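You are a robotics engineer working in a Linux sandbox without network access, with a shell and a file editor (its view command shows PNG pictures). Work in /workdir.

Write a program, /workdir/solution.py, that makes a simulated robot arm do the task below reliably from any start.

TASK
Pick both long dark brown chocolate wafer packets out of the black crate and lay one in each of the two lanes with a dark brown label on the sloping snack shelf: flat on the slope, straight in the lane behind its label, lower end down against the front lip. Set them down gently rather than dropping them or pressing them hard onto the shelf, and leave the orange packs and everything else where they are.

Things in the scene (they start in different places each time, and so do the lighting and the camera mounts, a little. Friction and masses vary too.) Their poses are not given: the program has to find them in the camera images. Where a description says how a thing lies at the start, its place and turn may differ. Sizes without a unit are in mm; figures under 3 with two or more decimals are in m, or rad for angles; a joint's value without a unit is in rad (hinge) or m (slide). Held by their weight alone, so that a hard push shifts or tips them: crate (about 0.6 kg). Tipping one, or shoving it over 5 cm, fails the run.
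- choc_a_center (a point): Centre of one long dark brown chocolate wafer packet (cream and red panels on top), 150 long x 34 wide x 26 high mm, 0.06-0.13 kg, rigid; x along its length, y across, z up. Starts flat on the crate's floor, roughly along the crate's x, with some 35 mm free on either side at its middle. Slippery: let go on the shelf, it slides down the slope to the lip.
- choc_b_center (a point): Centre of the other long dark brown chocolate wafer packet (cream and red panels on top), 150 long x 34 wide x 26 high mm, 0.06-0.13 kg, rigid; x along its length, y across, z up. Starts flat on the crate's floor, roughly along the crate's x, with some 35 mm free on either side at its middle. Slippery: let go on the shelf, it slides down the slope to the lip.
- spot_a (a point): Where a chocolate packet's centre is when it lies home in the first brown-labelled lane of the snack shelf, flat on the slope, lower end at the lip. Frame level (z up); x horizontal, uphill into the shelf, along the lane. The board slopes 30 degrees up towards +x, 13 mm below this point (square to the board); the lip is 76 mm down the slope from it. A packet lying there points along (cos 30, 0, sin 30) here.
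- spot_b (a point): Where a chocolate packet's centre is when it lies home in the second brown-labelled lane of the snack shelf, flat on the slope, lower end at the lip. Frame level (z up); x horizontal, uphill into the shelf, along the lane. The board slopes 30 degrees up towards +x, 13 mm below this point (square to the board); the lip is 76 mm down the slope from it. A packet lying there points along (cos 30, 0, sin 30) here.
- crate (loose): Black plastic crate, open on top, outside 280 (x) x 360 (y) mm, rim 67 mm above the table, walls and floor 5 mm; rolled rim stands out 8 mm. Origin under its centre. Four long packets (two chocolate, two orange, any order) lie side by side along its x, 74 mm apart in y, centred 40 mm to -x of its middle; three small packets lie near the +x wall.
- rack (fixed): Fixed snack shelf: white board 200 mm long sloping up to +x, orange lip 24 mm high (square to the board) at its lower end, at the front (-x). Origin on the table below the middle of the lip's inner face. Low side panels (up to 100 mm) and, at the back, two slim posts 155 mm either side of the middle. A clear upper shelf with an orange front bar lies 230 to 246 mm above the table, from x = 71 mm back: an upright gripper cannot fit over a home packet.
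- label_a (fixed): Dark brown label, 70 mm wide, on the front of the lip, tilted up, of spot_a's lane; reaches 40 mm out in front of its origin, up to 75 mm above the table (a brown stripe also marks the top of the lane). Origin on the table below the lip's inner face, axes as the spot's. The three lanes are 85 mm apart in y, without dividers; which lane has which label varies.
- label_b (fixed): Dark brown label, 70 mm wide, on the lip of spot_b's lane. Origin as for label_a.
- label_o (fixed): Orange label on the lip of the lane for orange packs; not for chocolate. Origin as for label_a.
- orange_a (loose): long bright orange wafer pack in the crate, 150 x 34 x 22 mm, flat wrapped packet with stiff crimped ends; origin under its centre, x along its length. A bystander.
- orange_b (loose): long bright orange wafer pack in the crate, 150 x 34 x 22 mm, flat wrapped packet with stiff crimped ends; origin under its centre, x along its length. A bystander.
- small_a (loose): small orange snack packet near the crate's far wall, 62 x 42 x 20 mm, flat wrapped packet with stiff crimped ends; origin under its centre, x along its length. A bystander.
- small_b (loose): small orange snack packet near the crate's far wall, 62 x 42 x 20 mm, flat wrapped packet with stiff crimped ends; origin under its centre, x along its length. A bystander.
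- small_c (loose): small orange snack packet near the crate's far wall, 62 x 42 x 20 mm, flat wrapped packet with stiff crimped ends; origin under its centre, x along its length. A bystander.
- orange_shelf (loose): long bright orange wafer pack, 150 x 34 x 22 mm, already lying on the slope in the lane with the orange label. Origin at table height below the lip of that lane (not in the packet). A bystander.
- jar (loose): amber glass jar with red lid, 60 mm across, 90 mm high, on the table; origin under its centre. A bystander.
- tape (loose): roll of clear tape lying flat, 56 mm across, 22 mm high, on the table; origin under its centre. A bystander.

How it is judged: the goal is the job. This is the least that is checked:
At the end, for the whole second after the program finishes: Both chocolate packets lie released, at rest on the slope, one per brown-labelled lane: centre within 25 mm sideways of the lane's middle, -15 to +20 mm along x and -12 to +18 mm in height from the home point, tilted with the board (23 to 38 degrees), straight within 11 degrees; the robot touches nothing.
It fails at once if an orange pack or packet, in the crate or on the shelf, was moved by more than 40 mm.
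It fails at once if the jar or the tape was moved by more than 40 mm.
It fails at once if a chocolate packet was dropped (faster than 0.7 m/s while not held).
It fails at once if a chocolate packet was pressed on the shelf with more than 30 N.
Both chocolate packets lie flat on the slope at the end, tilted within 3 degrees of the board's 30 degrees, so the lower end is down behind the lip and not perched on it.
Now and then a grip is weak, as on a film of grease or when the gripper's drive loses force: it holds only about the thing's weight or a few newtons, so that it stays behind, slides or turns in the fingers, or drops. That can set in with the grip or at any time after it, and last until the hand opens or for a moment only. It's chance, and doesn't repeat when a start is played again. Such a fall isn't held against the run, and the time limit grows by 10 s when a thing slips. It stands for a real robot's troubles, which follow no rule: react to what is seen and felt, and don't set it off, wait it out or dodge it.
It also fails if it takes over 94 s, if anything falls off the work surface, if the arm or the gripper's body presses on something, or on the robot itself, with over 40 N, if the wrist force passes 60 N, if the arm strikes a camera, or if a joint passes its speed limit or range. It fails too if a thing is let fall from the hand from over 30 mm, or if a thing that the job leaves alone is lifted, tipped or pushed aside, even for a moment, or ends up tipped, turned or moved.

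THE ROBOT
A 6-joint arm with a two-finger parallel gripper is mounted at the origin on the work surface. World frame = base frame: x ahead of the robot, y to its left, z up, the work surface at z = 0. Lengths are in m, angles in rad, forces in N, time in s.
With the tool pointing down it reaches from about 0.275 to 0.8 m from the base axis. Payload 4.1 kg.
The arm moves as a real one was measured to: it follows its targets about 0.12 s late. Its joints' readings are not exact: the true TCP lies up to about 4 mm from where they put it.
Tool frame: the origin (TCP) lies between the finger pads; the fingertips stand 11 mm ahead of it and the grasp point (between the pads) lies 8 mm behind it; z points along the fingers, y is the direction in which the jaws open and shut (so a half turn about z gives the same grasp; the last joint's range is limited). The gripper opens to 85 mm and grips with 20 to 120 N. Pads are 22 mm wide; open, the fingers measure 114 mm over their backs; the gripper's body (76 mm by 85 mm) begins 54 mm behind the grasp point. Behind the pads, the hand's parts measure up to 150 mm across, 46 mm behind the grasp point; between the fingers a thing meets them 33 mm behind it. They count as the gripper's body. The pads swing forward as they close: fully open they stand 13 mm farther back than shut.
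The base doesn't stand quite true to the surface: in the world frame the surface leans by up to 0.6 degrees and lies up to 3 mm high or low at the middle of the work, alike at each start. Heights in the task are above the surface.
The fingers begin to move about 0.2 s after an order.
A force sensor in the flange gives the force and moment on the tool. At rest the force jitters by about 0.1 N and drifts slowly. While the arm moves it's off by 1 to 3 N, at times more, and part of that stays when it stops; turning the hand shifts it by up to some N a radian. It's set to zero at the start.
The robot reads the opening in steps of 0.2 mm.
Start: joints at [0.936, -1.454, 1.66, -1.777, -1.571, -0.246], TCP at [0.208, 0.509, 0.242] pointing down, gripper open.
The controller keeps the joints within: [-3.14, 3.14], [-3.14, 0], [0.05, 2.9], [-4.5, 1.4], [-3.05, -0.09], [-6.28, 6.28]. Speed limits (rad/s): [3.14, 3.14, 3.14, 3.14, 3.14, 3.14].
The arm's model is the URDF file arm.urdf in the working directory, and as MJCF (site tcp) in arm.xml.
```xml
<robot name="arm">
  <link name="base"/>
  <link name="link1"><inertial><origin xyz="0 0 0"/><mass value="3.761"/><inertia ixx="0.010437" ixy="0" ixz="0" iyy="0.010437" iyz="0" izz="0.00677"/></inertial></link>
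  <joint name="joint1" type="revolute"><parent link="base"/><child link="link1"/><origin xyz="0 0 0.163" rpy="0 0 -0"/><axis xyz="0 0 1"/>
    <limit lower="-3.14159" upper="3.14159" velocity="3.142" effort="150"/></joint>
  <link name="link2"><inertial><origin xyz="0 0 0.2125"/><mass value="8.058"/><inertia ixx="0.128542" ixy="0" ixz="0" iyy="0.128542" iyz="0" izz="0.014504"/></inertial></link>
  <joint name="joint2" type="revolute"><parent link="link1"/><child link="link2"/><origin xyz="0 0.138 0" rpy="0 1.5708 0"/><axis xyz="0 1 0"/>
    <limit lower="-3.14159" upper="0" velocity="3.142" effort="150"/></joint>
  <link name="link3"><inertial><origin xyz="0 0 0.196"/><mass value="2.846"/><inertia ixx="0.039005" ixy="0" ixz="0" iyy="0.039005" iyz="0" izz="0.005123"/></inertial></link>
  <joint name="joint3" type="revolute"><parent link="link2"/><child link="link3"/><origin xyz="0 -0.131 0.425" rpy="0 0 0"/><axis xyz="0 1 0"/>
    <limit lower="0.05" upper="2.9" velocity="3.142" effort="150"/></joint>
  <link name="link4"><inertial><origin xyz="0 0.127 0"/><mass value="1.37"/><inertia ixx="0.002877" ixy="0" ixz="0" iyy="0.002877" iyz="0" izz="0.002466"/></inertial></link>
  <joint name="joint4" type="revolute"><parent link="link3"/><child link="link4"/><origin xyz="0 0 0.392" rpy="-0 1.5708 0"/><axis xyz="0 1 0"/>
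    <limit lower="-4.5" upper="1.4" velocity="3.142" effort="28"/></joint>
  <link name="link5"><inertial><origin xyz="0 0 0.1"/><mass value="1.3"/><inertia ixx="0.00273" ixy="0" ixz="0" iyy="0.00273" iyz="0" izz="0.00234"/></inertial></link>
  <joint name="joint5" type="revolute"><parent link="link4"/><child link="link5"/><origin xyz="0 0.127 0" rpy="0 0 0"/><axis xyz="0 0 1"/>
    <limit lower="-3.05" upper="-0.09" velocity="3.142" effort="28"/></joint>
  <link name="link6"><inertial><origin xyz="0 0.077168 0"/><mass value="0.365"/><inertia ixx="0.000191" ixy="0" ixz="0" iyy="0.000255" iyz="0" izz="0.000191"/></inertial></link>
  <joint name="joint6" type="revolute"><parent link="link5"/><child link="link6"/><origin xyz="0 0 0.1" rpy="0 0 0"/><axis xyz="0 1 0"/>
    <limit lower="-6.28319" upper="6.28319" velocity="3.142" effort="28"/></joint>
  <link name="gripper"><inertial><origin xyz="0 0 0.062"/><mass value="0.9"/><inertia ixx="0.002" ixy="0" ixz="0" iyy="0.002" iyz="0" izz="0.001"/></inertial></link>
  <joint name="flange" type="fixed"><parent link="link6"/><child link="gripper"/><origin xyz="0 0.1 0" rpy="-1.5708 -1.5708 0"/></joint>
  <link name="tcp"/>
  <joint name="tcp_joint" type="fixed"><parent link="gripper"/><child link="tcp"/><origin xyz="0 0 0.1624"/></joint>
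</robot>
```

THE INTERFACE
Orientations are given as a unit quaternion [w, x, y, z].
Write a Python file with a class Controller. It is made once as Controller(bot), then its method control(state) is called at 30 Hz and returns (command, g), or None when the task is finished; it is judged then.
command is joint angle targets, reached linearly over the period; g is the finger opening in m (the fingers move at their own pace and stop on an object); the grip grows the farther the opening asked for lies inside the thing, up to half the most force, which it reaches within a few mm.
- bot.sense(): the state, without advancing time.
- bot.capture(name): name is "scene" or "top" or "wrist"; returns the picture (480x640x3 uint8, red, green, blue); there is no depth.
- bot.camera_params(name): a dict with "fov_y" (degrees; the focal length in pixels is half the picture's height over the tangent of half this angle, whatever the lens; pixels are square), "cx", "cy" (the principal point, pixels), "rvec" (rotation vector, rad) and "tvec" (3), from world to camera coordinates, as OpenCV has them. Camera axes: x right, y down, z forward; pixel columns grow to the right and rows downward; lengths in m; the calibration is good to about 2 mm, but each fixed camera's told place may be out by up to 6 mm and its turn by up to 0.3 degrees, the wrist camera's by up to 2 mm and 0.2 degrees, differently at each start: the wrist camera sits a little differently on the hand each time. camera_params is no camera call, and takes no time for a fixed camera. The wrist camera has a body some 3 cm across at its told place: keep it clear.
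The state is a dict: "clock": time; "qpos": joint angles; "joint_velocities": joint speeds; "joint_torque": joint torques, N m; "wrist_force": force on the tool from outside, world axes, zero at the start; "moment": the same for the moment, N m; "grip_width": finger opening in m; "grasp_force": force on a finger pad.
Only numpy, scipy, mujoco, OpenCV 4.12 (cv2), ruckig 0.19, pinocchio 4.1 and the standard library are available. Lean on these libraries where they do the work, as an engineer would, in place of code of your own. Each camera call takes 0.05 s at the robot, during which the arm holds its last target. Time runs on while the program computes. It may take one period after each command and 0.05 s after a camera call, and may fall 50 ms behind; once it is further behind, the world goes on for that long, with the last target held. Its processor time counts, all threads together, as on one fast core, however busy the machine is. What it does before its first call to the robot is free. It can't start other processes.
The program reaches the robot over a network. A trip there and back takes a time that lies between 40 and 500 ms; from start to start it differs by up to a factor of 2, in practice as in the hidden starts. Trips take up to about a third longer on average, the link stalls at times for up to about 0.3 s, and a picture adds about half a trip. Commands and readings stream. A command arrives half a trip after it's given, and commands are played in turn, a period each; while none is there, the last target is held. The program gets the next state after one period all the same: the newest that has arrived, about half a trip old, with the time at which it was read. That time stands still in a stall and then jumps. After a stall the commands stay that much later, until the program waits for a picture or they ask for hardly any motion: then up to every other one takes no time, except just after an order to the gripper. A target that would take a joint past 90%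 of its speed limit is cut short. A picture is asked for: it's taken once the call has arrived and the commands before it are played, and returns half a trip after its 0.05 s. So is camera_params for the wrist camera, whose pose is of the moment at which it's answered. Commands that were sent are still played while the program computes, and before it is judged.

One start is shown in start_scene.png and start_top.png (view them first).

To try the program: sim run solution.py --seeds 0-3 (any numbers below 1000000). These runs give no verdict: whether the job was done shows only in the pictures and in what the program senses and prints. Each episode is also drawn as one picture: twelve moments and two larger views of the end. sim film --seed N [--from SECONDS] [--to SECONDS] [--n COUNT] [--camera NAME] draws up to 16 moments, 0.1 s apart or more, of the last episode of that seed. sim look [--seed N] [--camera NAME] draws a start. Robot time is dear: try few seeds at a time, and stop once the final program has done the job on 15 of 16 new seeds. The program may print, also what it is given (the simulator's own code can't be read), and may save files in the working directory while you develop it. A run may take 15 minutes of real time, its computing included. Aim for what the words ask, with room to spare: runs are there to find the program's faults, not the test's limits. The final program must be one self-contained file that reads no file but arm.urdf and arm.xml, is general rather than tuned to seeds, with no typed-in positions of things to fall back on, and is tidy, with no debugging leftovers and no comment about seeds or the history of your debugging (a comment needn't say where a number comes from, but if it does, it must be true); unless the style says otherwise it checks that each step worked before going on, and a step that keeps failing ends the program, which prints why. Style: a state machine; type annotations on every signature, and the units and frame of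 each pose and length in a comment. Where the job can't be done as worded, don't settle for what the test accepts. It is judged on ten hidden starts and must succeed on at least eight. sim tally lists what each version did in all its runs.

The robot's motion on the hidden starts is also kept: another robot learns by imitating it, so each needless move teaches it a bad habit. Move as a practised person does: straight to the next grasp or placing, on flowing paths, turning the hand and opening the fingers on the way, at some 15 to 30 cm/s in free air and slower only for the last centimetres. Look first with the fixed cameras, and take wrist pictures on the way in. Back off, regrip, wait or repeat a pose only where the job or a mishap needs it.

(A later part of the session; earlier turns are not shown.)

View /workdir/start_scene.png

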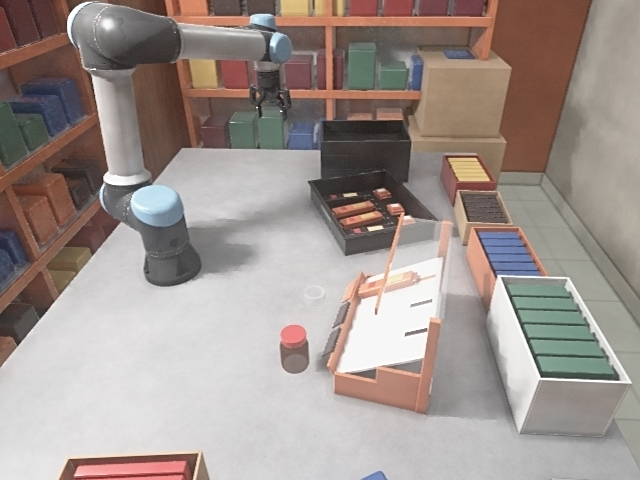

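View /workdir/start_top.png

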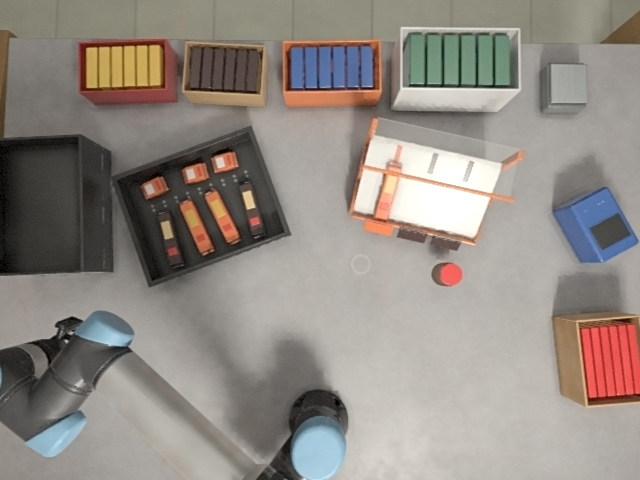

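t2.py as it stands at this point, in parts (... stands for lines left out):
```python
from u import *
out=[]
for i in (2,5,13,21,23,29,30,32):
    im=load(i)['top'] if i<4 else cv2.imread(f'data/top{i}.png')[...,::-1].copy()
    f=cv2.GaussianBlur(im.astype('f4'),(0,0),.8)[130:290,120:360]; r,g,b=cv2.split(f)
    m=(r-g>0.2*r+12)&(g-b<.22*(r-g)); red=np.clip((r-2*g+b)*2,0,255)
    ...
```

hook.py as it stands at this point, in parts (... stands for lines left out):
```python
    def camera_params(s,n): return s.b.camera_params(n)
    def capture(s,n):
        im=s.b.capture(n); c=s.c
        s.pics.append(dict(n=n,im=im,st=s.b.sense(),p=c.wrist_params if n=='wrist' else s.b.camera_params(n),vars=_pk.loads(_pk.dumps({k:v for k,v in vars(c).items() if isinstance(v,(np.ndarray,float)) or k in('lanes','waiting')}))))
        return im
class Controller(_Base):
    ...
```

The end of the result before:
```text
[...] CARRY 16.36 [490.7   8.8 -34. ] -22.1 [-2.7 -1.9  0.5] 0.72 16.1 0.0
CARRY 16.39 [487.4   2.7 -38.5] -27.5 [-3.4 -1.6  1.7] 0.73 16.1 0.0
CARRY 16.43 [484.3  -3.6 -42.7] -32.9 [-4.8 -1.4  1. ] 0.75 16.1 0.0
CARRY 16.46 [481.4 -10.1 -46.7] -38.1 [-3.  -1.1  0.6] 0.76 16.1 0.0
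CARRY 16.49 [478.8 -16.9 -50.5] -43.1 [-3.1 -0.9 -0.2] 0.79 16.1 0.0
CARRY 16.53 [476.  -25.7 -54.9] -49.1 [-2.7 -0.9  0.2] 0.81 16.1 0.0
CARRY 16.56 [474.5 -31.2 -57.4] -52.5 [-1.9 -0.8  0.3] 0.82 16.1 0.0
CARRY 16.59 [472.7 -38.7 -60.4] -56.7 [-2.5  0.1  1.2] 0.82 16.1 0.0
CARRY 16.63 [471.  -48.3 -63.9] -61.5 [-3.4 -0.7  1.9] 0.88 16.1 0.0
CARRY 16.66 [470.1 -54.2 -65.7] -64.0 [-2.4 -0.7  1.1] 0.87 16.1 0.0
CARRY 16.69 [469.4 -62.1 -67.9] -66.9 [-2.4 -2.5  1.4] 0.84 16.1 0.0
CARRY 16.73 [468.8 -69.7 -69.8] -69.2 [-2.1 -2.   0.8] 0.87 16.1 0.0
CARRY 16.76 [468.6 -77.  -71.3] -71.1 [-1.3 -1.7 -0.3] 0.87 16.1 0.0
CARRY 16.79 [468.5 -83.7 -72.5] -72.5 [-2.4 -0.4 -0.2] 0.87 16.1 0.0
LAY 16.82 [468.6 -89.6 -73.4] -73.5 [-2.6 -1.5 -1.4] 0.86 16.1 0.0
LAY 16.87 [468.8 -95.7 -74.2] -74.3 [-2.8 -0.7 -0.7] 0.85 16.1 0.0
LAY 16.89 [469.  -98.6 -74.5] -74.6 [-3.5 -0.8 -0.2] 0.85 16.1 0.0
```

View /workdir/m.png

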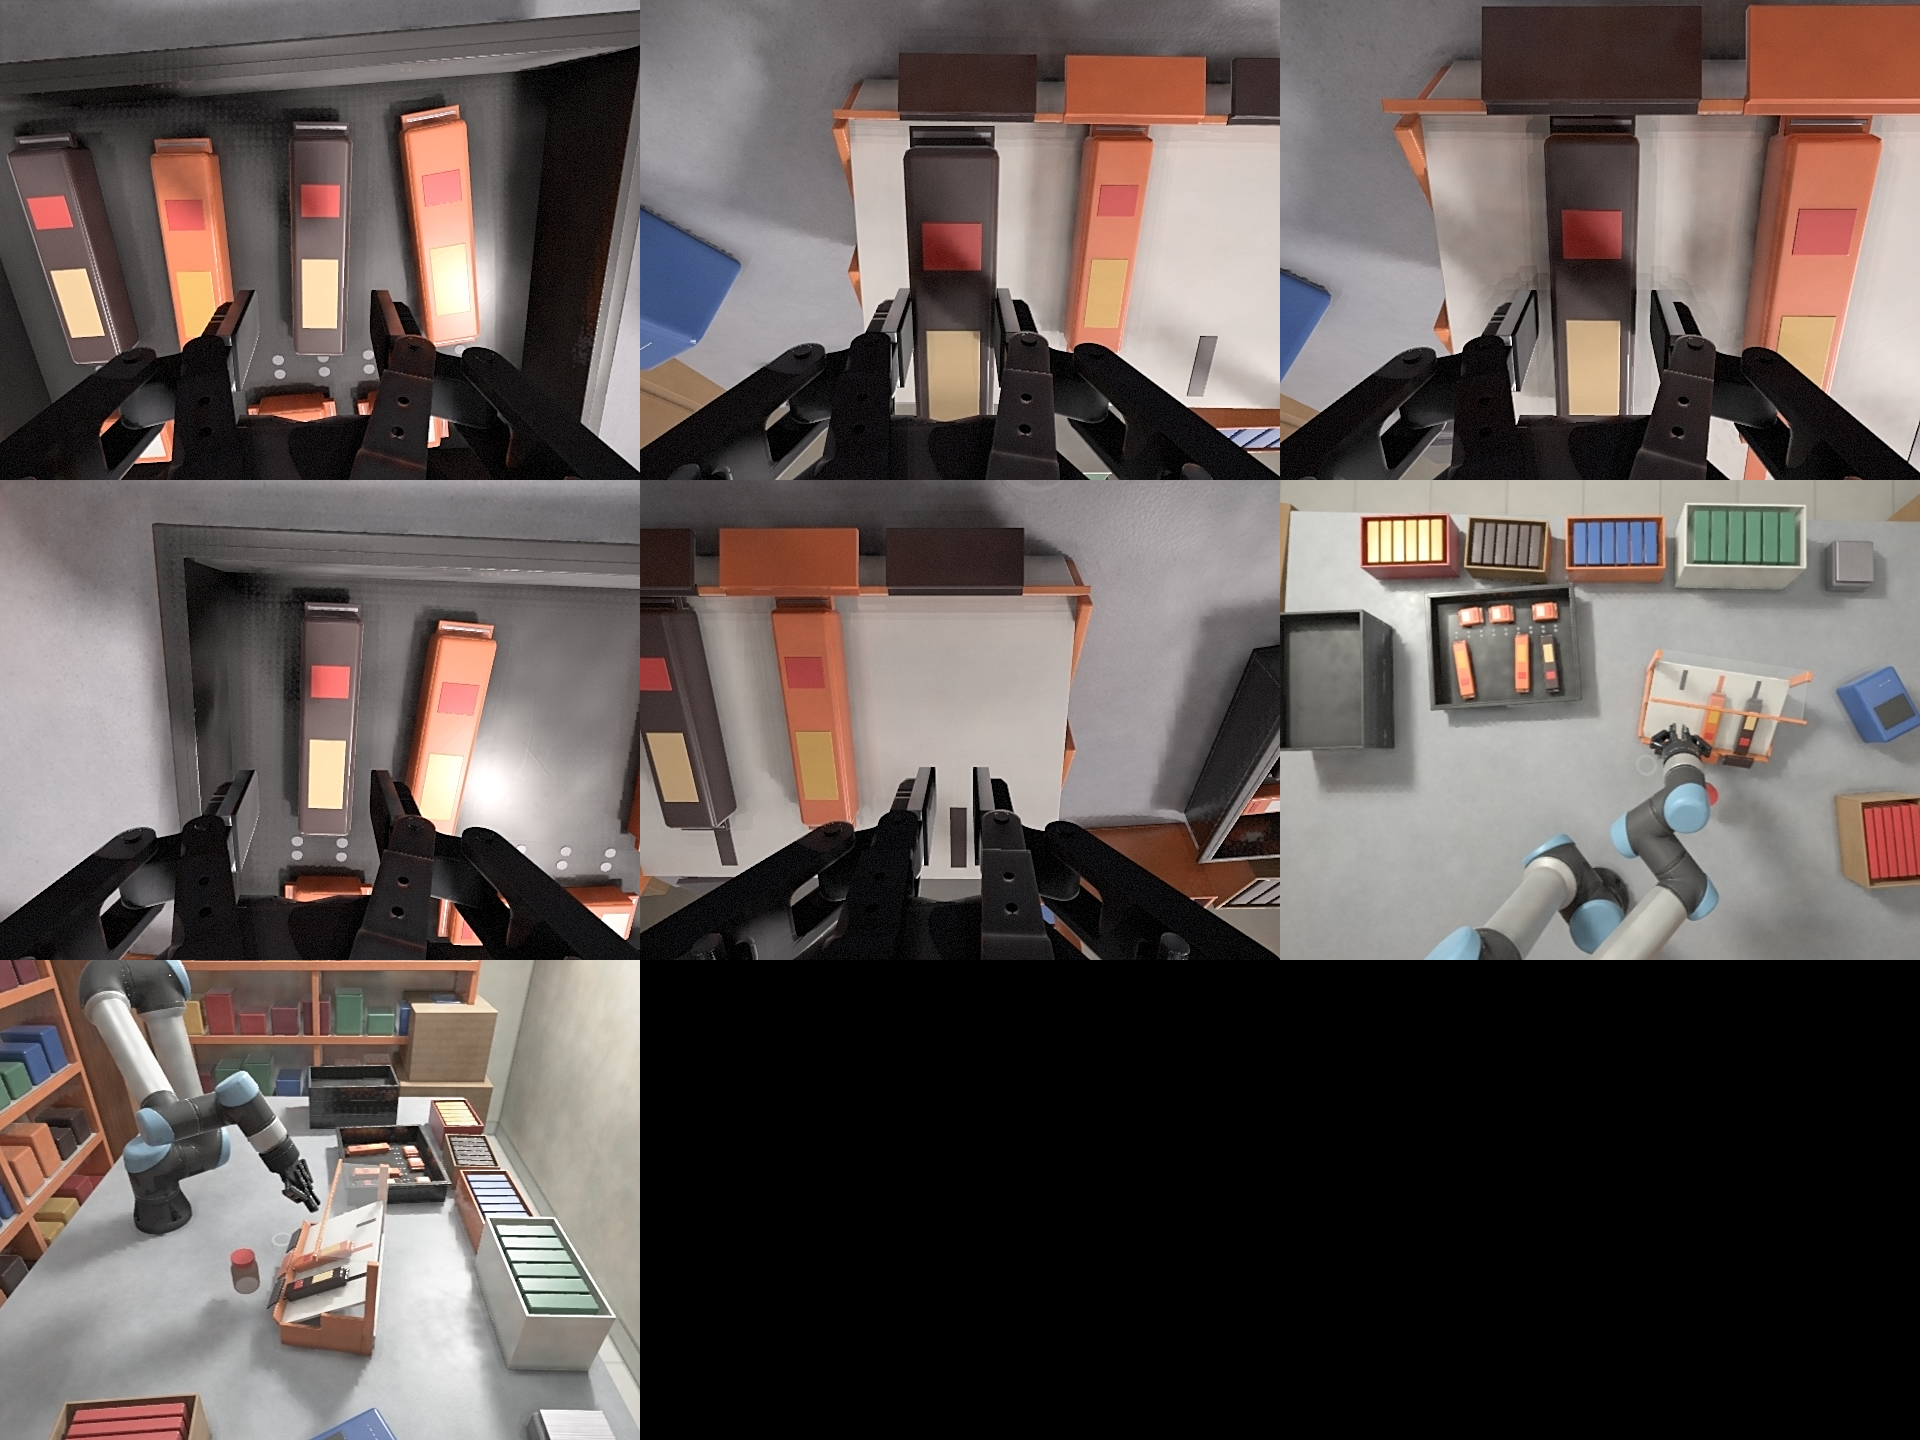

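```bash
cd /workdir; cat > ed.py <<'E'
s=open('solution.py').read()
def rep(a,b):
    global s
    assert s.count(a)==1,(s.count(a),a)
    s=s.replace(a,b)
def between(a,b,new):
    global s
    i=s.index(a);j=s.index(b,i) if b else len(s);s=s[:i]+new+s[j:]
def save(): open('solution.py','w').write(s)
E
python - <<'E'
from ed import *
rep("from dataclasses import dataclass\n","from dataclasses import dataclass, replace\n")
rep("Any, Generator","Any, Callable, Generator")
rep("""  packet  at its centre: x from the red panel to the cream one, z out of the printed face.
""","""  packet  at its centre: x along it (at the start from the red panel to the cream one), z out of its upper face.
  crate   on the table under its middle: x along the packets, z up.
""")
rep("""CRATE_FLOOR = 0.005  # m above the table
""","""CRATE_FLOOR, CRATE_RIM = 0.005, 0.067  # m above the table
CRATE_INNER, CRATE_OUTER = (0.135, 0.175), (0.148, 0.188)  # m, half sizes of the rim, crate x and y
""")
between("# The job.","# ------",'''# The job.
FINGER_ROOM = 0.007  # m, between an open pad and the packet: the hand passes the neighbours and the crate's wall
SQUEEZE = 0.016  # m, opening asked for to grip
EMPTY_WIDTH = 0.021  # m, fingers closer than this hold nothing
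FIRM_GRIP = 35.0  # N on a pad
GRASP_RISE = 0.005  # m, TCP above the packet's centre, along packet z
LOOK_DISTANCE = 0.075  # m, short of a grasp or placing along hand z, where the wrist picture is taken
CARRY_HEIGHT = 0.16  # m, world z of the TCP
LIP_GAP = 0.003  # m, along board x, left for the packet to slide
TOUCH_START, TOUCH_START_UNSURE, TOUCH_END = 0.0026, 0.005, -0.004  # m, along board z from the expected touch
TOUCH_FORCE = 2.0  # N
TOUCH_SPEED = 0.006  # m/s
TOUCH_LEAD = 0.0007  # m, the most that the command runs ahead of the last reading, which bounds the force
FREE_SPEED, NEAR_SPEED = 0.28, 0.06  # m/s, in free air and next to things
TURN_SPEED = 1.3  # rad/s
FINGER_TIMEOUT = 2.0  # s
MAX_TRIES = 4  # failures of one kind before giving up


''')
between("def lane_home","# ------",'''def distance(a: Array, b: Array) -> float:
    """Distance (m) between two poses in the same frame."""
    return float(np.linalg.norm(a[:3, 3] - b[:3, 3]))


def offset(origin: Array, other: Array) -> Array:
    """(x, y, z, yaw, pitch, roll), m and rad, of `other` in the frame of `origin`; both are in the same frame."""
    return to_coords(np.linalg.inv(origin) @ other)


''')
rep('''

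class View:''','''
CRATE_EDGE = rectangle((-CRATE_OUTER[0], CRATE_OUTER[0]), 0, CRATE_OUTER[1], CRATE_RIM, DARKER, 15)


@dataclass
class Packet:
    """A chocolate packet as it lies."""
    pose: Array  # world frame
    outline: Outline  # of its upper face, packet frame
    half: Array  # m, half sizes, packet frame

    def facing(self, direction: Array) -> Packet:
        """The same packet with the x of its frame nearer to this direction (world frame)."""
        turn = pose(yaw=0 if self.pose[:3, 0] @ direction > 0 else np.pi)
        return Packet(self.pose @ turn, self.outline.moved(turn), self.half)


class View:''')
between("def find_packets","# ------",'''def find_packets(view: View, tumbled: bool = False) -> list[Packet]:
    """The chocolate packets that lie face up: level and low or, if `tumbled`, at any height and slant."""
    to_centre = pose(-np.mean(RED_PANEL), 0, -PACKET_HALF[2])
    if tumbled:
        heights = np.linspace(0.028, 0.118, 7)  # m, world z of the red panel
        turns = pose_grid(yaw=span(np.pi, 91), pitch=span(0.75, 7))
        spread = (0.01, 0.01, 0.02, 0.15, 0.2, 0.1)
    else:
        heights = np.array([CRATE_FLOOR + 2 * PACKET_HALF[2]])
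        turns = pose_grid(yaw=span(np.pi, 121))
        spread = (0.005, 0.005, 0.004, 0.003, 0.003, 0.05)
    packets: list[Packet] = []
    for pixel in red_spots(view):
        guesses = np.concatenate([pose(*spot) @ turns @ to_centre for spot in view.locate(pixel, heights)])
        guess, score = best_pose(view, PANELS, guesses, 0.003)
        if score > 0.62 and all(distance(guess, packet.pose) > 0.025 for packet in packets):
            found, agreement = fit_pose(view, PANELS, guess, spread)
            if agreement > 0.4:
                packets.append(Packet(found, PANELS, PACKET_HALF))
    return packets


def find_held_packet(view: View, outline: Outline, expected: Array) -> Optional[Array]:
    """Pose (world frame) of the packet between the pads, where it can only slide in x and z and pitch."""
    spread = (0.003, 0.002, 0.003, 0.005, 0.05, 0.01)
    found, agreement = fit_pose(view, outline, expected, spread)
    if agreement < 0.8:
        found = expected
        for scale, slack in ((1, 0.003), (0.2, 0.001)):
            slips = pose_grid(x=span(0.04 * scale, 21), z=span(0.018 * scale, 10), pitch=span(0.9 * scale, 19))
            found, _ = best_pose(view, outline, found @ slips, slack)
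        found, agreement = fit_pose(view, outline, found, spread)
    return found if agreement > 0.6 else None


def find_crate(view: View, packet: Array) -> Array:
    """The crate's pose, from that of a packet in one of its four places (both world frame)."""
    places = pose_grid(yaw=span(0.2, 11))[:, None] @ pose_grid(x=0.04 + span(0.01, 3), y=span(0.111, 4))
    crate, _ = best_pose(view, CRATE_EDGE, pose(z=-packet[2, 3]) @ packet @ places.reshape(-1, 4, 4), 0.012)
    return best_pose(view, CRATE_EDGE, crate @ pose_grid(span(0.012, 9), span(0.012, 9), yaw=span(0.05, 9)), 0.003)[0]


# ---------------------------------------------------------------- clearance

Box = tuple[Array, ArrayLike, ArrayLike]  # a pose in the world frame, and low and high bounds (m) in that frame

# Spheres (x, y, z, radius; m, hand frame) for the fingers opened round a packet, the body, the wrist and the camera.
HAND_SPHERES = np.array(
    [(x, side * y, z, radius) for x in (-0.007, 0.007) for side in (-1, 1) for y, z, radius in
     ((0.028, -0.007, 0.004), (0.03, 0.008, 0.006), (0.033, 0.026, 0.008), (0.049, 0.047, 0.008), (0.06, 0.085, 0.01))]
    + [(0, 0, z, 0.043) for z in np.linspace(0.1, 0.3, 9)] + [(-0.075, 0, 0.132, 0.022)])


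def shelf_boxes(board: Array) -> list[Box]:
    """The board, the lip with its labels, the side panels and, with a wide berth, the upper shelf."""
    w, level = BOARD_HALF_WIDTH, board @ pose(pitch=SLOPE) @ pose(z=-BOARD_HEIGHT)
    return [(board, (0, -w, -0.03), (BOARD_LENGTH, w, 0)), (board, (LABEL_FRONT[0], -w, -0.02), (0, w, LIP_HEIGHT)),
            (level, (0.058, -0.18, 0.217), (0.2, 0.18, 0.259))] + [
        (level, (x, y, 0), (0.18, y + 0.006, top)) for y in (w, -w - 0.006) for x, top in ((0, 0.055), (0.085, 0.1))]


def crate_boxes(crate: Array) -> list[Box]:
    """The crate's four walls, and the table."""
    (a, b), (x, y) = CRATE_INNER, CRATE_OUTER
    return [(frame, low, (x, y, CRATE_RIM)) for frame in (crate, crate @ pose(yaw=np.pi))
            for low in ((a, -y, 0), (-x, b, 0))] + [(np.eye(4), (-2, -2, -1), (2, 2, 0))]


def clearance(hands: Array, boxes: Sequence[Box]) -> Array:
    """The gap (m, negative for an overlap) between the boxes and the hand at each pose (world frame)."""
    gaps = []
    for frame, low, high in boxes:
        centres = transform(np.linalg.inv(frame) @ hands, HAND_SPHERES[:, :3])
        beyond = np.maximum(low - centres, centres - high)
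        gaps.append(np.linalg.norm(beyond.clip(0), axis=-1) + beyond.max(-1).clip(None, 0) - HAND_SPHERES[:, 3])
    return np.min(gaps, axis=(0, -1))


def fingers_on_orange(view: View, hands: Array) -> Array:
    """For each grasp (world frame), the share of the fingertips' landing places that something orange takes up."""
    tips = [(x, y, 0.003) for x in span(0.011, 3) for y in (-0.032, -0.028, -0.024, 0.024, 0.028, 0.032)]  # m, hand frame
    colours = view.colours(view.project(transform(hands, tips)))
    return (colours @ ORANGER > 0.3 * colours[..., 0] + 25).mean(1)


''')
between("class State(Enum)",None,'''class State(Enum):
    SURVEY = auto()
    APPROACH = auto()
    REACH = auto()
    GRIP = auto()
    CARRY = auto()
    LOWER = auto()
    RELEASE = auto()
    NEXT = auto()
    SEARCH = auto()
    INSPECT = auto()
    DONE = auto()


class GiveUp(Exception):
    """A step keeps failing, or cannot be done safely."""


Step = Generator[Command, None, State]


class Controller:
    """Each state is a generator of commands that returns the next state."""

    def __init__(self, bot: Any) -> None:
        cv2.setNumThreads(1)
        self.arm = Arm()
        self.bot = bot
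        self.reading: dict[str, Any] = bot.sense()
        self.joints = np.array(self.reading["qpos"])  # rad, as commanded
        self.opening = float(self.reading["grip_width"])  # m, as commanded
        self.hand = self.arm.forward(self.joints)  # world frame, as commanded
        self.wrist_params = bot.camera_params("wrist")
        self.mount = np.linalg.inv(self.hand) @ camera_pose(self.wrist_params)  # wrist camera, hand frame
        self.board, self.crate = np.eye(4), np.eye(4)  # world frame
        self.packet = Packet(np.eye(4), PANELS, PACKET_HALF)  # the one being worked on, where it was last known to be
        self.held = np.eye(4)  # its pose when gripped, hand frame
        self.waiting: list[Packet] = []  # still in the crate
        self.laid: list[Packet] = []
        self.lanes: list[float] = []  # m, board y of the lanes to fill, in turn
        self.way_out: list[Array] = []  # hand poses (world frame) that guide the next move into free air
        self.failures: dict[str, int] = {}  # with the present packet, by reason
        self.commands = self.run()

    def control(self, state: dict[str, Any]) -> Optional[Command]:
        self.reading = state
        return next(self.commands, None)

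    def run(self) -> Iterator[Command]:
        steps = {State.SURVEY: self.survey, State.APPROACH: self.approach, State.REACH: self.reach,
                 State.GRIP: self.grip, State.CARRY: self.carry, State.LOWER: self.lower,
                 State.RELEASE: self.release, State.NEXT: self.next_packet,
                 State.SEARCH: self.search, State.INSPECT: self.inspect}
        state = State.SURVEY
        try:
            while state is not State.DONE:
                state = yield from steps[state]()
            print("Both packets lie home.")
        except GiveUp as reason:
            print(f"Giving up in {state.name}: {reason}.")

    def failed(self, reason: str, then: State) -> State:
        """Count a failure and give the state that deals with it, unless it has happened too often."""
        self.failures[reason] = self.failures.get(reason, 0) + 1
        if self.failures[reason] >= MAX_TRIES:
            raise GiveUp(f"{reason} ({MAX_TRIES} times)")
        print(f"{self.reading['clock']:.1f} s: {reason}; next {then.name}.")
        return then

    # The states of the job.

    def survey(self) -> Step:
        """Find the shelf, its brown lanes, the packets and the crate with the fixed cameras."""
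        yield from self.hold(1)
        view = self.fixed_view("top")
        board, packets = find_shelf(view), find_packets(view)
        if board is None:
            return self.failed("the shelf is not seen", State.SURVEY)
        if len(packets) < 2:
            packets += other_than(find_packets(self.fixed_view("scene")), packets)
        lanes = brown_lanes(view, board)
        if len(lanes) != 2 or len(packets) != 2:
            return self.failed("two brown labels and two chocolate packets are not seen", State.SURVEY)
        packets = [packet.facing(board[:3, 0]) for packet in packets]
        self.packet, *self.waiting = sorted(packets, key=lambda packet: distance(packet.pose, self.hand))
        self.board, self.crate = board, find_crate(view, self.packet.pose)
        # The far lane comes first, so that no packet is carried over a laid one.
        self.lanes = sorted(lanes, key=lambda lane: -distance(self.home(lane), self.packet.pose))
        return State.APPROACH

    def approach(self) -> Step:
        """Bring the hand over a packet in the crate and measure it with the wrist camera."""
        look = self.packet.pose @ pose(z=GRASP_RISE + LOOK_DISTANCE)
        self.opening = self.open_width()
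        yield from self.move([*self.gate(look), look @ pose(z=0.07), look])
        packet = self.nearest(find_packets((yield from self.wrist_view())), 0.022)
        if packet is None:
            return self.failed("the packet is not where it was seen", State.SEARCH)
        if not self.laid:  # The fixed camera is out by as much for the crate as for the packet.
            self.crate = pose(*(packet.pose - self.packet.pose)[:3, 3]) @ self.crate
        self.packet, self.held = packet, pose(z=-GRASP_RISE)
        return State.REACH

    def reach(self) -> Step:
        """Slide the open fingers down either side of the packet."""
        grasp = self.packet.pose @ np.linalg.inv(self.held)
        gap = distance(grasp, self.hand)  # m
        yield from self.move([grasp @ pose(z=share * gap) for share in (0.75, 0.5, 0.25, 0)], soft_end=True)
        return State.GRIP

    def grip(self) -> Step:
        self.opening = SQUEEZE
        yield from self.wait_for(lambda: self.reading["grip_width"] < 2 * self.packet.half[1] + 0.002, FINGER_TIMEOUT)
        firm = yield from self.wait_for(lambda: self.reading["grasp_force"] > FIRM_GRIP, 0.3)
        missed = self.empty()
        if firm and not missed:
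            return State.CARRY
        yield from self.open_fingers()
        if missed:
            return self.failed("the fingers closed on nothing", State.SEARCH)
        return self.failed("the grip is weak", State.GRIP)

    def carry(self) -> Step:
        """Lift the packet and bring it over its lane, tilted with the board."""
        look = self.placing(LOOK_DISTANCE)
        if self.over_shelf(self.hand):
            lift = [self.hand @ pose(z=share * max(offset(self.hand, look)[2], 0.01)) for share in (0.5, 1)]
        else:
            lift = [self.hand @ pose(z=share * (CARRY_HEIGHT - self.hand[2, 3])) for share in (0.5, 1)]
        yield from self.move([*lift, *self.gate(look), look], soft_start=True, stop=self.track_packet)
        return self.failed("the packet slipped out", State.SEARCH) if self.empty() else State.LOWER

    def lower(self) -> Step:
        """Measure the shelf and the held packet in one wrist picture, then set the packet on the board."""
        view = yield from self.wrist_view()
        if self.track_packet():
            return self.failed("the packet slipped out", State.SEARCH)
        seen = find_held_packet(view, self.packet.outline, self.hand @ self.held)
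        if seen is None:
            return self.failed("the packet is not seen in the fingers", State.LOWER)
        view.block(transform(seen, corners(-self.packet.half - 0.001, self.packet.half + 0.001)))
        board = refine_shelf(view, self.board)
        if board is None:
            return self.failed("the lip is not seen", State.LOWER)
        self.board = board
        # Short of a mishap or a visible slip, the planned grasp is more exact than the picture.
        x, _, z, _, pitch, _ = np.abs(offset(self.hand @ self.held, seen))
        unsure = bool(self.failures) or x > 0.0015 or z > 0.0013 or pitch > 0.035
        if unsure:
            self.held = np.linalg.inv(self.hand) @ seen
        height = TOUCH_START_UNSURE if unsure else TOUCH_START
        weakened = 0.6 * self.reading["grasp_force"] - 1  # N
        guides = [self.placing(0.05, 0.004), self.placing(0.02, 0.002), self.placing(height)]
        arrived = yield from self.move(guides, soft_end=True,
                                       stop=lambda: self.track_packet() or self.reading["grasp_force"] < weakened)
        if arrived and (yield from self.touch_down(height)):
            return State.RELEASE
        if self.empty():
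            return self.failed("the packet slipped out", State.SEARCH)
        return self.failed("the board is not felt" if arrived else "the grip gave way", State.CARRY)

    def release(self) -> Step:
        """Let go, and see that the packet has settled against the lip."""
        yield from self.open_fingers()
        view = yield from self.wrist_view()
        seen, agreement = fit_pose(view, self.packet.outline, self.home(self.lanes[0]),
                                   (0.005, 0.005, 0.003, 0.005, 0.02, 0.05))
        self.packet = replace(self.packet, pose=seen)
        if agreement < 0.6 or self.lane_of(seen) is None:
            return self.failed("the packet is not seen home", State.SEARCH)
        return State.NEXT

    def next_packet(self) -> Step:
        """Tick off the filled lane and leave it, for the next packet if there is one."""
        self.lanes.remove(self.lane_of(self.packet.pose))
        self.laid.append(self.packet)
        self.failures.clear()
        if not self.waiting:
            yield from self.move(self.back_off(), soft_start=True)
            return State.DONE
        self.way_out, self.packet = self.back_off(), self.waiting.pop()
        return State.APPROACH

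    # The states that follow a mishap.

    def search(self) -> Step:
        """Find roughly where a stray packet has got to."""
        yield from self.move(self.back_off(), soft_start=True)
        self.opening = self.open_width()
        view = yield from self.wrist_view()
        packet = (self.nearest(find_packets(view, tumbled=True), 0.35)
                  or self.nearest(find_packets(self.fixed_view("top")), 0.35))
        if packet is None:
            return self.failed("the stray packet is not seen", State.SEARCH)
        self.packet = packet
        return State.INSPECT

    def inspect(self) -> Step:
        """Measure a stray packet from above and, unless it has fallen home, choose a grasp that touches nothing else."""
        if self.over_shelf(self.packet.pose):
            look = self.home(offset(self.board, self.packet.pose)[1]) @ pose(z=GRASP_RISE + LOOK_DISTANCE)
        else:
            x, y, z, yaw, _, _ = to_coords(self.packet.pose)
            look = pose(x, y, min(z + 0.11, CARRY_HEIGHT), yaw)
            while clearance(look, shelf_boxes(self.board)) < 0.01:
                look = pose(*-0.01 * self.board[:2, 0]) @ look
        yield from self.move([*self.gate(look), look])
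        view = yield from self.wrist_view()
        packet = self.nearest(find_packets(view, tumbled=True), 0.08)
        if packet is None:
            return self.failed("the stray packet is not seen from above", State.SEARCH)
        self.packet = packet
        board = refine_shelf(view, self.board) if self.over_shelf(packet.pose) else None
        if board is not None:
            self.board = board
            if self.lane_of(packet.pose) is not None:
                return State.NEXT
        self.held = self.choose_grasp(view)
        self.opening = self.open_width()
        return State.REACH

    # Where things go.

    def home(self, lane: float) -> Array:
        """Pose (world frame) of the packet lying home at this board y (m)."""
        return self.board @ pose(HOME_X, lane, self.packet.half[2])

    def lane_of(self, packet: Array) -> Optional[float]:
        """Board y (m) of the unfilled lane in which a packet at this pose (world frame) lies home."""
        limits = (0.006, 0.014, 0.006, 0.11, 0.05, 0.2)  # m and rad, in the order of offset()
        return next((lane for lane in self.lanes if (np.abs(offset(self.home(lane), packet)) < limits).all()), None)

    def over_shelf(self, frame: Array) -> bool:
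        """Whether a pose (world frame) is above the board or its labels."""
        x, y = offset(self.board @ pose(pitch=SLOPE), frame)[:2]
        return bool(x > -0.04 and abs(y) < BOARD_HALF_WIDTH + 0.005)

    def placing(self, above: float, uphill: float = 0) -> Array:
        """Hand pose (world frame) that holds the packet this far (m, board frame) from where it is set down.

        A packet that has turned far in the fingers is set down as flat as the room for the hand allows.
        """
        spot = self.home(self.lanes[0]) @ pose(LIP_GAP)
        for slant in sorted(span(0.4, 21), key=abs):  # rad
            hand = pose(z=self.packet.half[0] * abs(np.sin(slant)), pitch=slant) @ np.linalg.inv(self.held)
            if clearance(spot @ hand, shelf_boxes(self.board)) > 0 and to_coords(hand)[4] > -0.4:
                return spot @ pose(uphill, 0, above) @ hand
        raise GiveUp("the packet has turned too far in the fingers to be set down gently")

    def choose_grasp(self, view: View) -> Array:
        """The packet's pose (hand frame) for the most central and square grasp that leaves room for the hand."""
        grasps = pose_grid(x=span(0.045, 13), y=span(0.004, 3), z=(GRASP_RISE, GRASP_RISE + 0.006),
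                           pitch=np.linspace(-0.36, 0.12, 5), roll=span(0.3, 5))
        hands, shelf = self.packet.pose @ grasps, shelf_boxes(self.board)
        boxes = shelf + crate_boxes(self.crate) + [(p.pose, -p.half, p.half) for p in self.waiting + self.laid]
        gaps = np.min([clearance(hands @ pose(z=back), boxes) for back in (0, 0.015, 0.03, 0.06, 0.09)], axis=0)  # m
        gaps = np.minimum(gaps, clearance(self.home(self.lanes[0]) @ pose(LIP_GAP, 0, 0.01) @ grasps, shelf))
        gaps = gaps.clip(None, 0.003) - 0.015 * fingers_on_orange(view, hands)
        awkward = (np.abs(grasps[:, :3, 3] - (0, 0, GRASP_RISE)) @ (0.05, 0.2, 0.15)
                   + np.abs(grasps[:, :2, 2]) @ (0.005, 0.01))  # m of gap that it takes to be worth it
        best = np.argmax(gaps - awkward)
        if gaps[best] < -0.003:
            raise GiveUp("the stray packet cannot be gripped without disturbing something else")
        return np.linalg.inv(grasps[best])

    def gate(self, goal: Array) -> list[Array]:
        """If the way to the goal enters or leaves the shelf, a pose leaning back to pass its bar by (world frame)."""
        if self.over_shelf(self.hand) == self.over_shelf(goal):
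            return []
        outside = goal if self.over_shelf(self.hand) else self.hand
        side = np.clip(offset(self.board, outside)[1], -0.2, 0.2)  # m, board y
        return [self.home(side) @ pose(-0.01, 0, LOOK_DISTANCE + 0.01)]

    def back_off(self) -> list[Array]:
        """Hand poses (world frame) that draw the fingers straight back to looking distance; none if already there."""
        height = offset(self.board, self.hand)[2] if self.over_shelf(self.hand) else self.hand[2, 3] - CRATE_FLOOR  # m
        back = PACKET_HALF[2] + GRASP_RISE + LOOK_DISTANCE - height  # m, along hand z
        return [self.hand @ pose(z=back / 2), self.hand @ pose(z=back)] if back > 0.01 else []

    def nearest(self, packets: Sequence[Packet], reach: float) -> Optional[Packet]:
        """Which of these is the packet being worked on, if any is within `reach` (m) of where it was last."""
        packets = [packet.facing(self.board[:3, 0]) for packet in other_than(packets, self.waiting + self.laid)
                   if distance(packet.pose, self.packet.pose) < reach]
        return min(packets, key=lambda packet: distance(packet.pose, self.packet.pose), default=None)

    # Acting and sensing.

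    def command(self, hand: Array) -> Command:
        """The command for this hand pose (world frame)."""
        self.hand, self.joints = hand, self.arm.inverse(hand, self.joints)
        return self.joints, self.opening

    def hold(self, periods: int) -> Iterator[Command]:
        for _ in range(periods):
            yield self.joints, self.opening

    def wait_for(self, condition: Callable[[], bool], timeout: float) -> Generator[Command, None, bool]:
        """Hold still until the condition is met, for at most `timeout` (s); tells whether it was."""
        deadline = self.reading["clock"] + timeout
        while not condition() and self.reading["clock"] < deadline:
            yield from self.hold(1)
        return condition()

    def move(self, guides: Sequence[Array], soft_start: bool = False, soft_end: bool = False,
             stop: Optional[Callable[[], bool]] = None) -> Generator[Command, None, bool]:
        """Sweep past the guides (world frame) to the last one; False if `stop` called for braking on the way."""
        if not guides:
            return True
        sweep = Sweep([self.hand, *self.way_out, *guides], soft_start or bool(self.way_out), soft_end)
        self.way_out, arrived = [], True
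        for hand in sweep:
            yield self.command(hand)
            if stop is not None and stop():
                sweep.brake()
                arrived = False
        return arrived

    def touch_down(self, height: float) -> Generator[Command, None, bool]:
        """Creep down from this height (m, along board z); tells whether the packet may be let go."""
        rest, normal = self.placing(0), self.board[:3, 2]  # world frame

        def read_height() -> float:  # m, along board z
            return float((self.arm.forward(self.reading["qpos"]) - rest)[:3, 3] @ normal)

        pushes = [self.reading["wrist_force"] @ normal]  # N, felt while still in free air
        free_above, deadline = height + 0.0005, self.reading["clock"] + 8
        while read_height() > TOUCH_END and self.reading["clock"] < deadline and not self.empty():
            push = self.reading["wrist_force"] @ normal
            if read_height() > free_above:
                pushes.append(push)
            elif push - np.median(pushes[-5:]) > TOUCH_FORCE:
                yield self.command(pose(*read_height() * normal) @ rest)
                return True
            height = np.clip(read_height() - TOUCH_LEAD, height - TOUCH_SPEED * PERIOD, height)
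            yield self.command(pose(*height * normal) @ rest)
        # In a weak grip the packet yields to the board before its push can be felt.
        return not self.empty() and self.reading["grasp_force"] < FIRM_GRIP

    def open_width(self) -> float:
        """The opening (m) that just frees the packet."""
        return float(2 * (self.packet.half[1] + FINGER_ROOM))

    def open_fingers(self) -> Iterator[Command]:
        self.opening = self.open_width()
        if not (yield from self.wait_for(lambda: self.reading["grip_width"] > self.opening - 0.008, FINGER_TIMEOUT)):
            raise GiveUp("the fingers do not open")

    def empty(self) -> bool:
        return self.reading["grip_width"] < EMPTY_WIDTH

    def track_packet(self) -> bool:
        """Note where the carried packet is; True once it has left the fingers."""
        if not self.empty():
            self.packet = replace(self.packet, pose=self.arm.forward(self.reading["qpos"]) @ self.held)
        return self.empty()

    def fixed_view(self, name: str) -> View:
        params = self.bot.camera_params(name)
        return View(self.bot.capture(name), params, camera_pose(params))

    def wrist_view(self) -> Generator[Command, None, View]:
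        """A wrist picture, taken once the arm has caught up, with the hand masked out."""
        yield from self.hold(3)
        image = self.bot.capture("wrist")
        self.reading = self.bot.sense()
        view = View(image, self.wrist_params, self.hand @ self.mount)
        finger = corners((-0.012, self.reading["grip_width"] / 2, -0.011), (0.012, 0.07, 0.08))  # m, hand frame
        palm = corners((-0.02, -0.05, 0.07), (0.038, 0.05, 0.1))  # m, hand frame
        for part in (finger, finger * (1, -1, 1), palm):
            view.block(transform(self.hand, part))
        return view
''')
rep('''def find_held_packet''','''def other_than(packets: Sequence[Packet], known: Sequence[Packet]) -> list[Packet]:
    """Those of the packets that are none of the known ones."""
    return [packet for packet in packets if all(distance(packet.pose, other.pose) > 0.022 for other in known)]


def find_held_packet''')
rep('''        if firm and not missed:
''','''        if firm and not missed:
            x, _, z, _, pitch, _ = to_coords(self.held)
            self.held = pose(x, 0, z, pitch=pitch)  # The pads centre the packet and square it to themselves.
''')
save()
E
sed -i "s/or k in('lanes','waiting')}))))/or k in('lanes',)}|{'pp':c.packet.pose}))))/" hook.py
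cat > t3.py <<'E'
# offline: clearance of the nominal paths, joint speeds, crate fit
from u import *; import solution as S
from solution import *
class B:
    def sense(s): return load(1)['st']
    def camera_params(s,n): return load(1)[n+'_p']
ims=[]
for i in range(34):
    d=load(i if i<4 else 1); im=d['top'] if i<4 else cv2.imread(f'data/top{i}.png')[...,::-1].copy()
    c=Controller(B()); v=View(im,d['top_p'],camera_pose(d['top_p'])); c.fixed_view=lambda n:v; list(c.survey())
    im=im.copy()
    for p in v.project(transform(c.crate,CRATE_EDGE.points)): im[int(p[1]+.5),int(p[0]+.5)]=(0,255,0)
    ims.append(im[90:310,90:370,::-1])
    Q=[];res=[]
    def go(g,**k):
        H=[]
        for q,_ in c.move(g,**k): Q.append(q);H.append(c.hand)
        return np.array(H)
    sb=shelf_boxes(c.board); pack=[(c.board,(0,y-.017,0),(.15,y+.017,.026)) for y in LANES]
    for k in range(2):
        look=c.packet.pose@pose(z=.08); H=go([*c.gate(look),look@pose(z=.07),look]); a=clearance(H,sb[2:3]).min()
        c.held=pose(z=-.005); H=go([c.packet.pose@pose(z=.005)]); w=clearance(H,crate_boxes(c.crate)[:4]).min()
        look=c.placing(.075); H=go([c.hand@pose(z=s*(.16-c.hand[2,3])) for s in(.5,1)]+c.gate(look)+[look],soft_start=True); b=clearance(H,sb[2:3]).min()
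        hs=S.HAND_SPHERES; S.HAND_SPHERES=np.array([(x,y,-.018,0) for x in span(.07,9) for y in(-.017,.017)])
        hi=H[H[:,2,3]>.095]; pk=clearance(hi,sb+pack).min(); pc=clearance(H,crate_boxes(c.crate)[:4]).min(); low=clearance(H[H[:,2,3].argmax()-8:],crate_boxes(c.crate)[4:]).min(); S.HAND_SPHERES=hs
        go([c.placing(0)]); res+=[a+.013,b+.013,w,pk,pc,low]
        if k==0: c.lanes.pop(0); c.way_out,c.packet=c.back_off(),c.waiting.pop()
    Q=np.array(Q);print(i,(np.array(res)*1e3).round().astype(int),(abs(np.diff(Q,axis=0)).max()*30).round(2),Q[:,2].max().round(2))
cv2.imwrite('z.png',np.vstack([np.hstack(ims[k:k+6]) for k in range(0,30,6)]))
E
python t3.py
```

View /workdir/z.png

```text
0 [366  55  -4  32  24 115  27  55  70  32  27 115] 1.72 2.2
1 [228  55  66  32  23 115  27  55   9  32  23 115] 1.69 2.26
2 [354  55  67  32  25 115  27  55  66  32  22 115] 1.79 2.09
3 [327  38  71  32  31 115  14  28  10  32  31 115] 1.75 2.46
4 [112  43  70  32  27 115  15  17   8  32  25 115] 1.48 2.49
5 [276  55   8  32  19 115  27  55  61  32  17 115] 1.68 2.2
6 [444  55   6  32  16 115  27  55  67  32  24 115] 1.59 2.28
7 [354  55  68  32  28 115  27  55  20  32  30 115] 1.6 2.11
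8 [344  55  64  32  20 115  27  55   5  32  27 115] 1.7 2.38
9 [343  55   3  32  21 115  27  55  61  32  17 115] 1.68 2.33
10 [388  55  69  32  25 115  27  55   6  32  24 115] 1.56 2.22
11 [369  55  68  32  25 115  27  55  70  32  29 115] 1.84 2.24
12 [407  55  -2  32  30 115  27  55  10  32  35 115] 1.67 2.14
13 [415  55   0  32  27 115  27  55  70  32  30 115] 1.66 2.37
14 [454  55  -2  32  29 115  27  55  72  32  34 115] 1.71 2.04
15 [370  55   9  32  37 115  27  55   5  32  37 115] 1.59 2.45
16 [353  55  12  32  29 115  27  55   4  32  26 115] 1.56 2.24
17 [240  55  63  32  20 115  27  55  -1  32  21 115] 1.45 2.27
18 [266  55  70  32  30 115  27  55  10  32  29 115] 1.73 2.2
19 [330  55   6  32  24 115  27  55   8  32  22 115] 1.65 2.11
20 [345  55   8  32  29 115  27  55  66  32  22 115] 1.81 2.09
21 [418  55  -4  32  28 115  27  55  69  32  39 115] 1.48 2.18
22 [367  55  -3  32   9 115  27  55  20  32  11 115] 1.66 2.24
23 [288  55  71  32  33 115  27  55  74  32  42 115] 1.8 2.05
24 [216  55  74  32  41 115  27  55  13  32  39 115] 1.82 2.42
25 [328  55  72  32  35 115  27  55   7  32  26 115] 1.65 2.16
26 [336  55   5  32  24 115  27  55  70  32  29 115] 1.69 2.27
27 [253  55  71  32  32 115  27  55  69  32  26 115] 1.6 2.07
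28 [430  51   6  32  33 115  27  42  73  32  37 115] 1.77 2.43
29 [496  55  -1  32  36 115  27  55   7  32  33 115] 1.77 2.35
30 [341  55  70  32  29 115  27  55  67  32  23 115] 1.77 2.13
31 [167  40  70  32  26 115  14  22   3  32  22 115] 1.84 2.37
32 [413  55  62  32  19 115  27  55  12  32  18 115] 1.7 2.31
33 [468  55  57  32  11 115  27  55  11  32  19 115] 1.51 2.14
```

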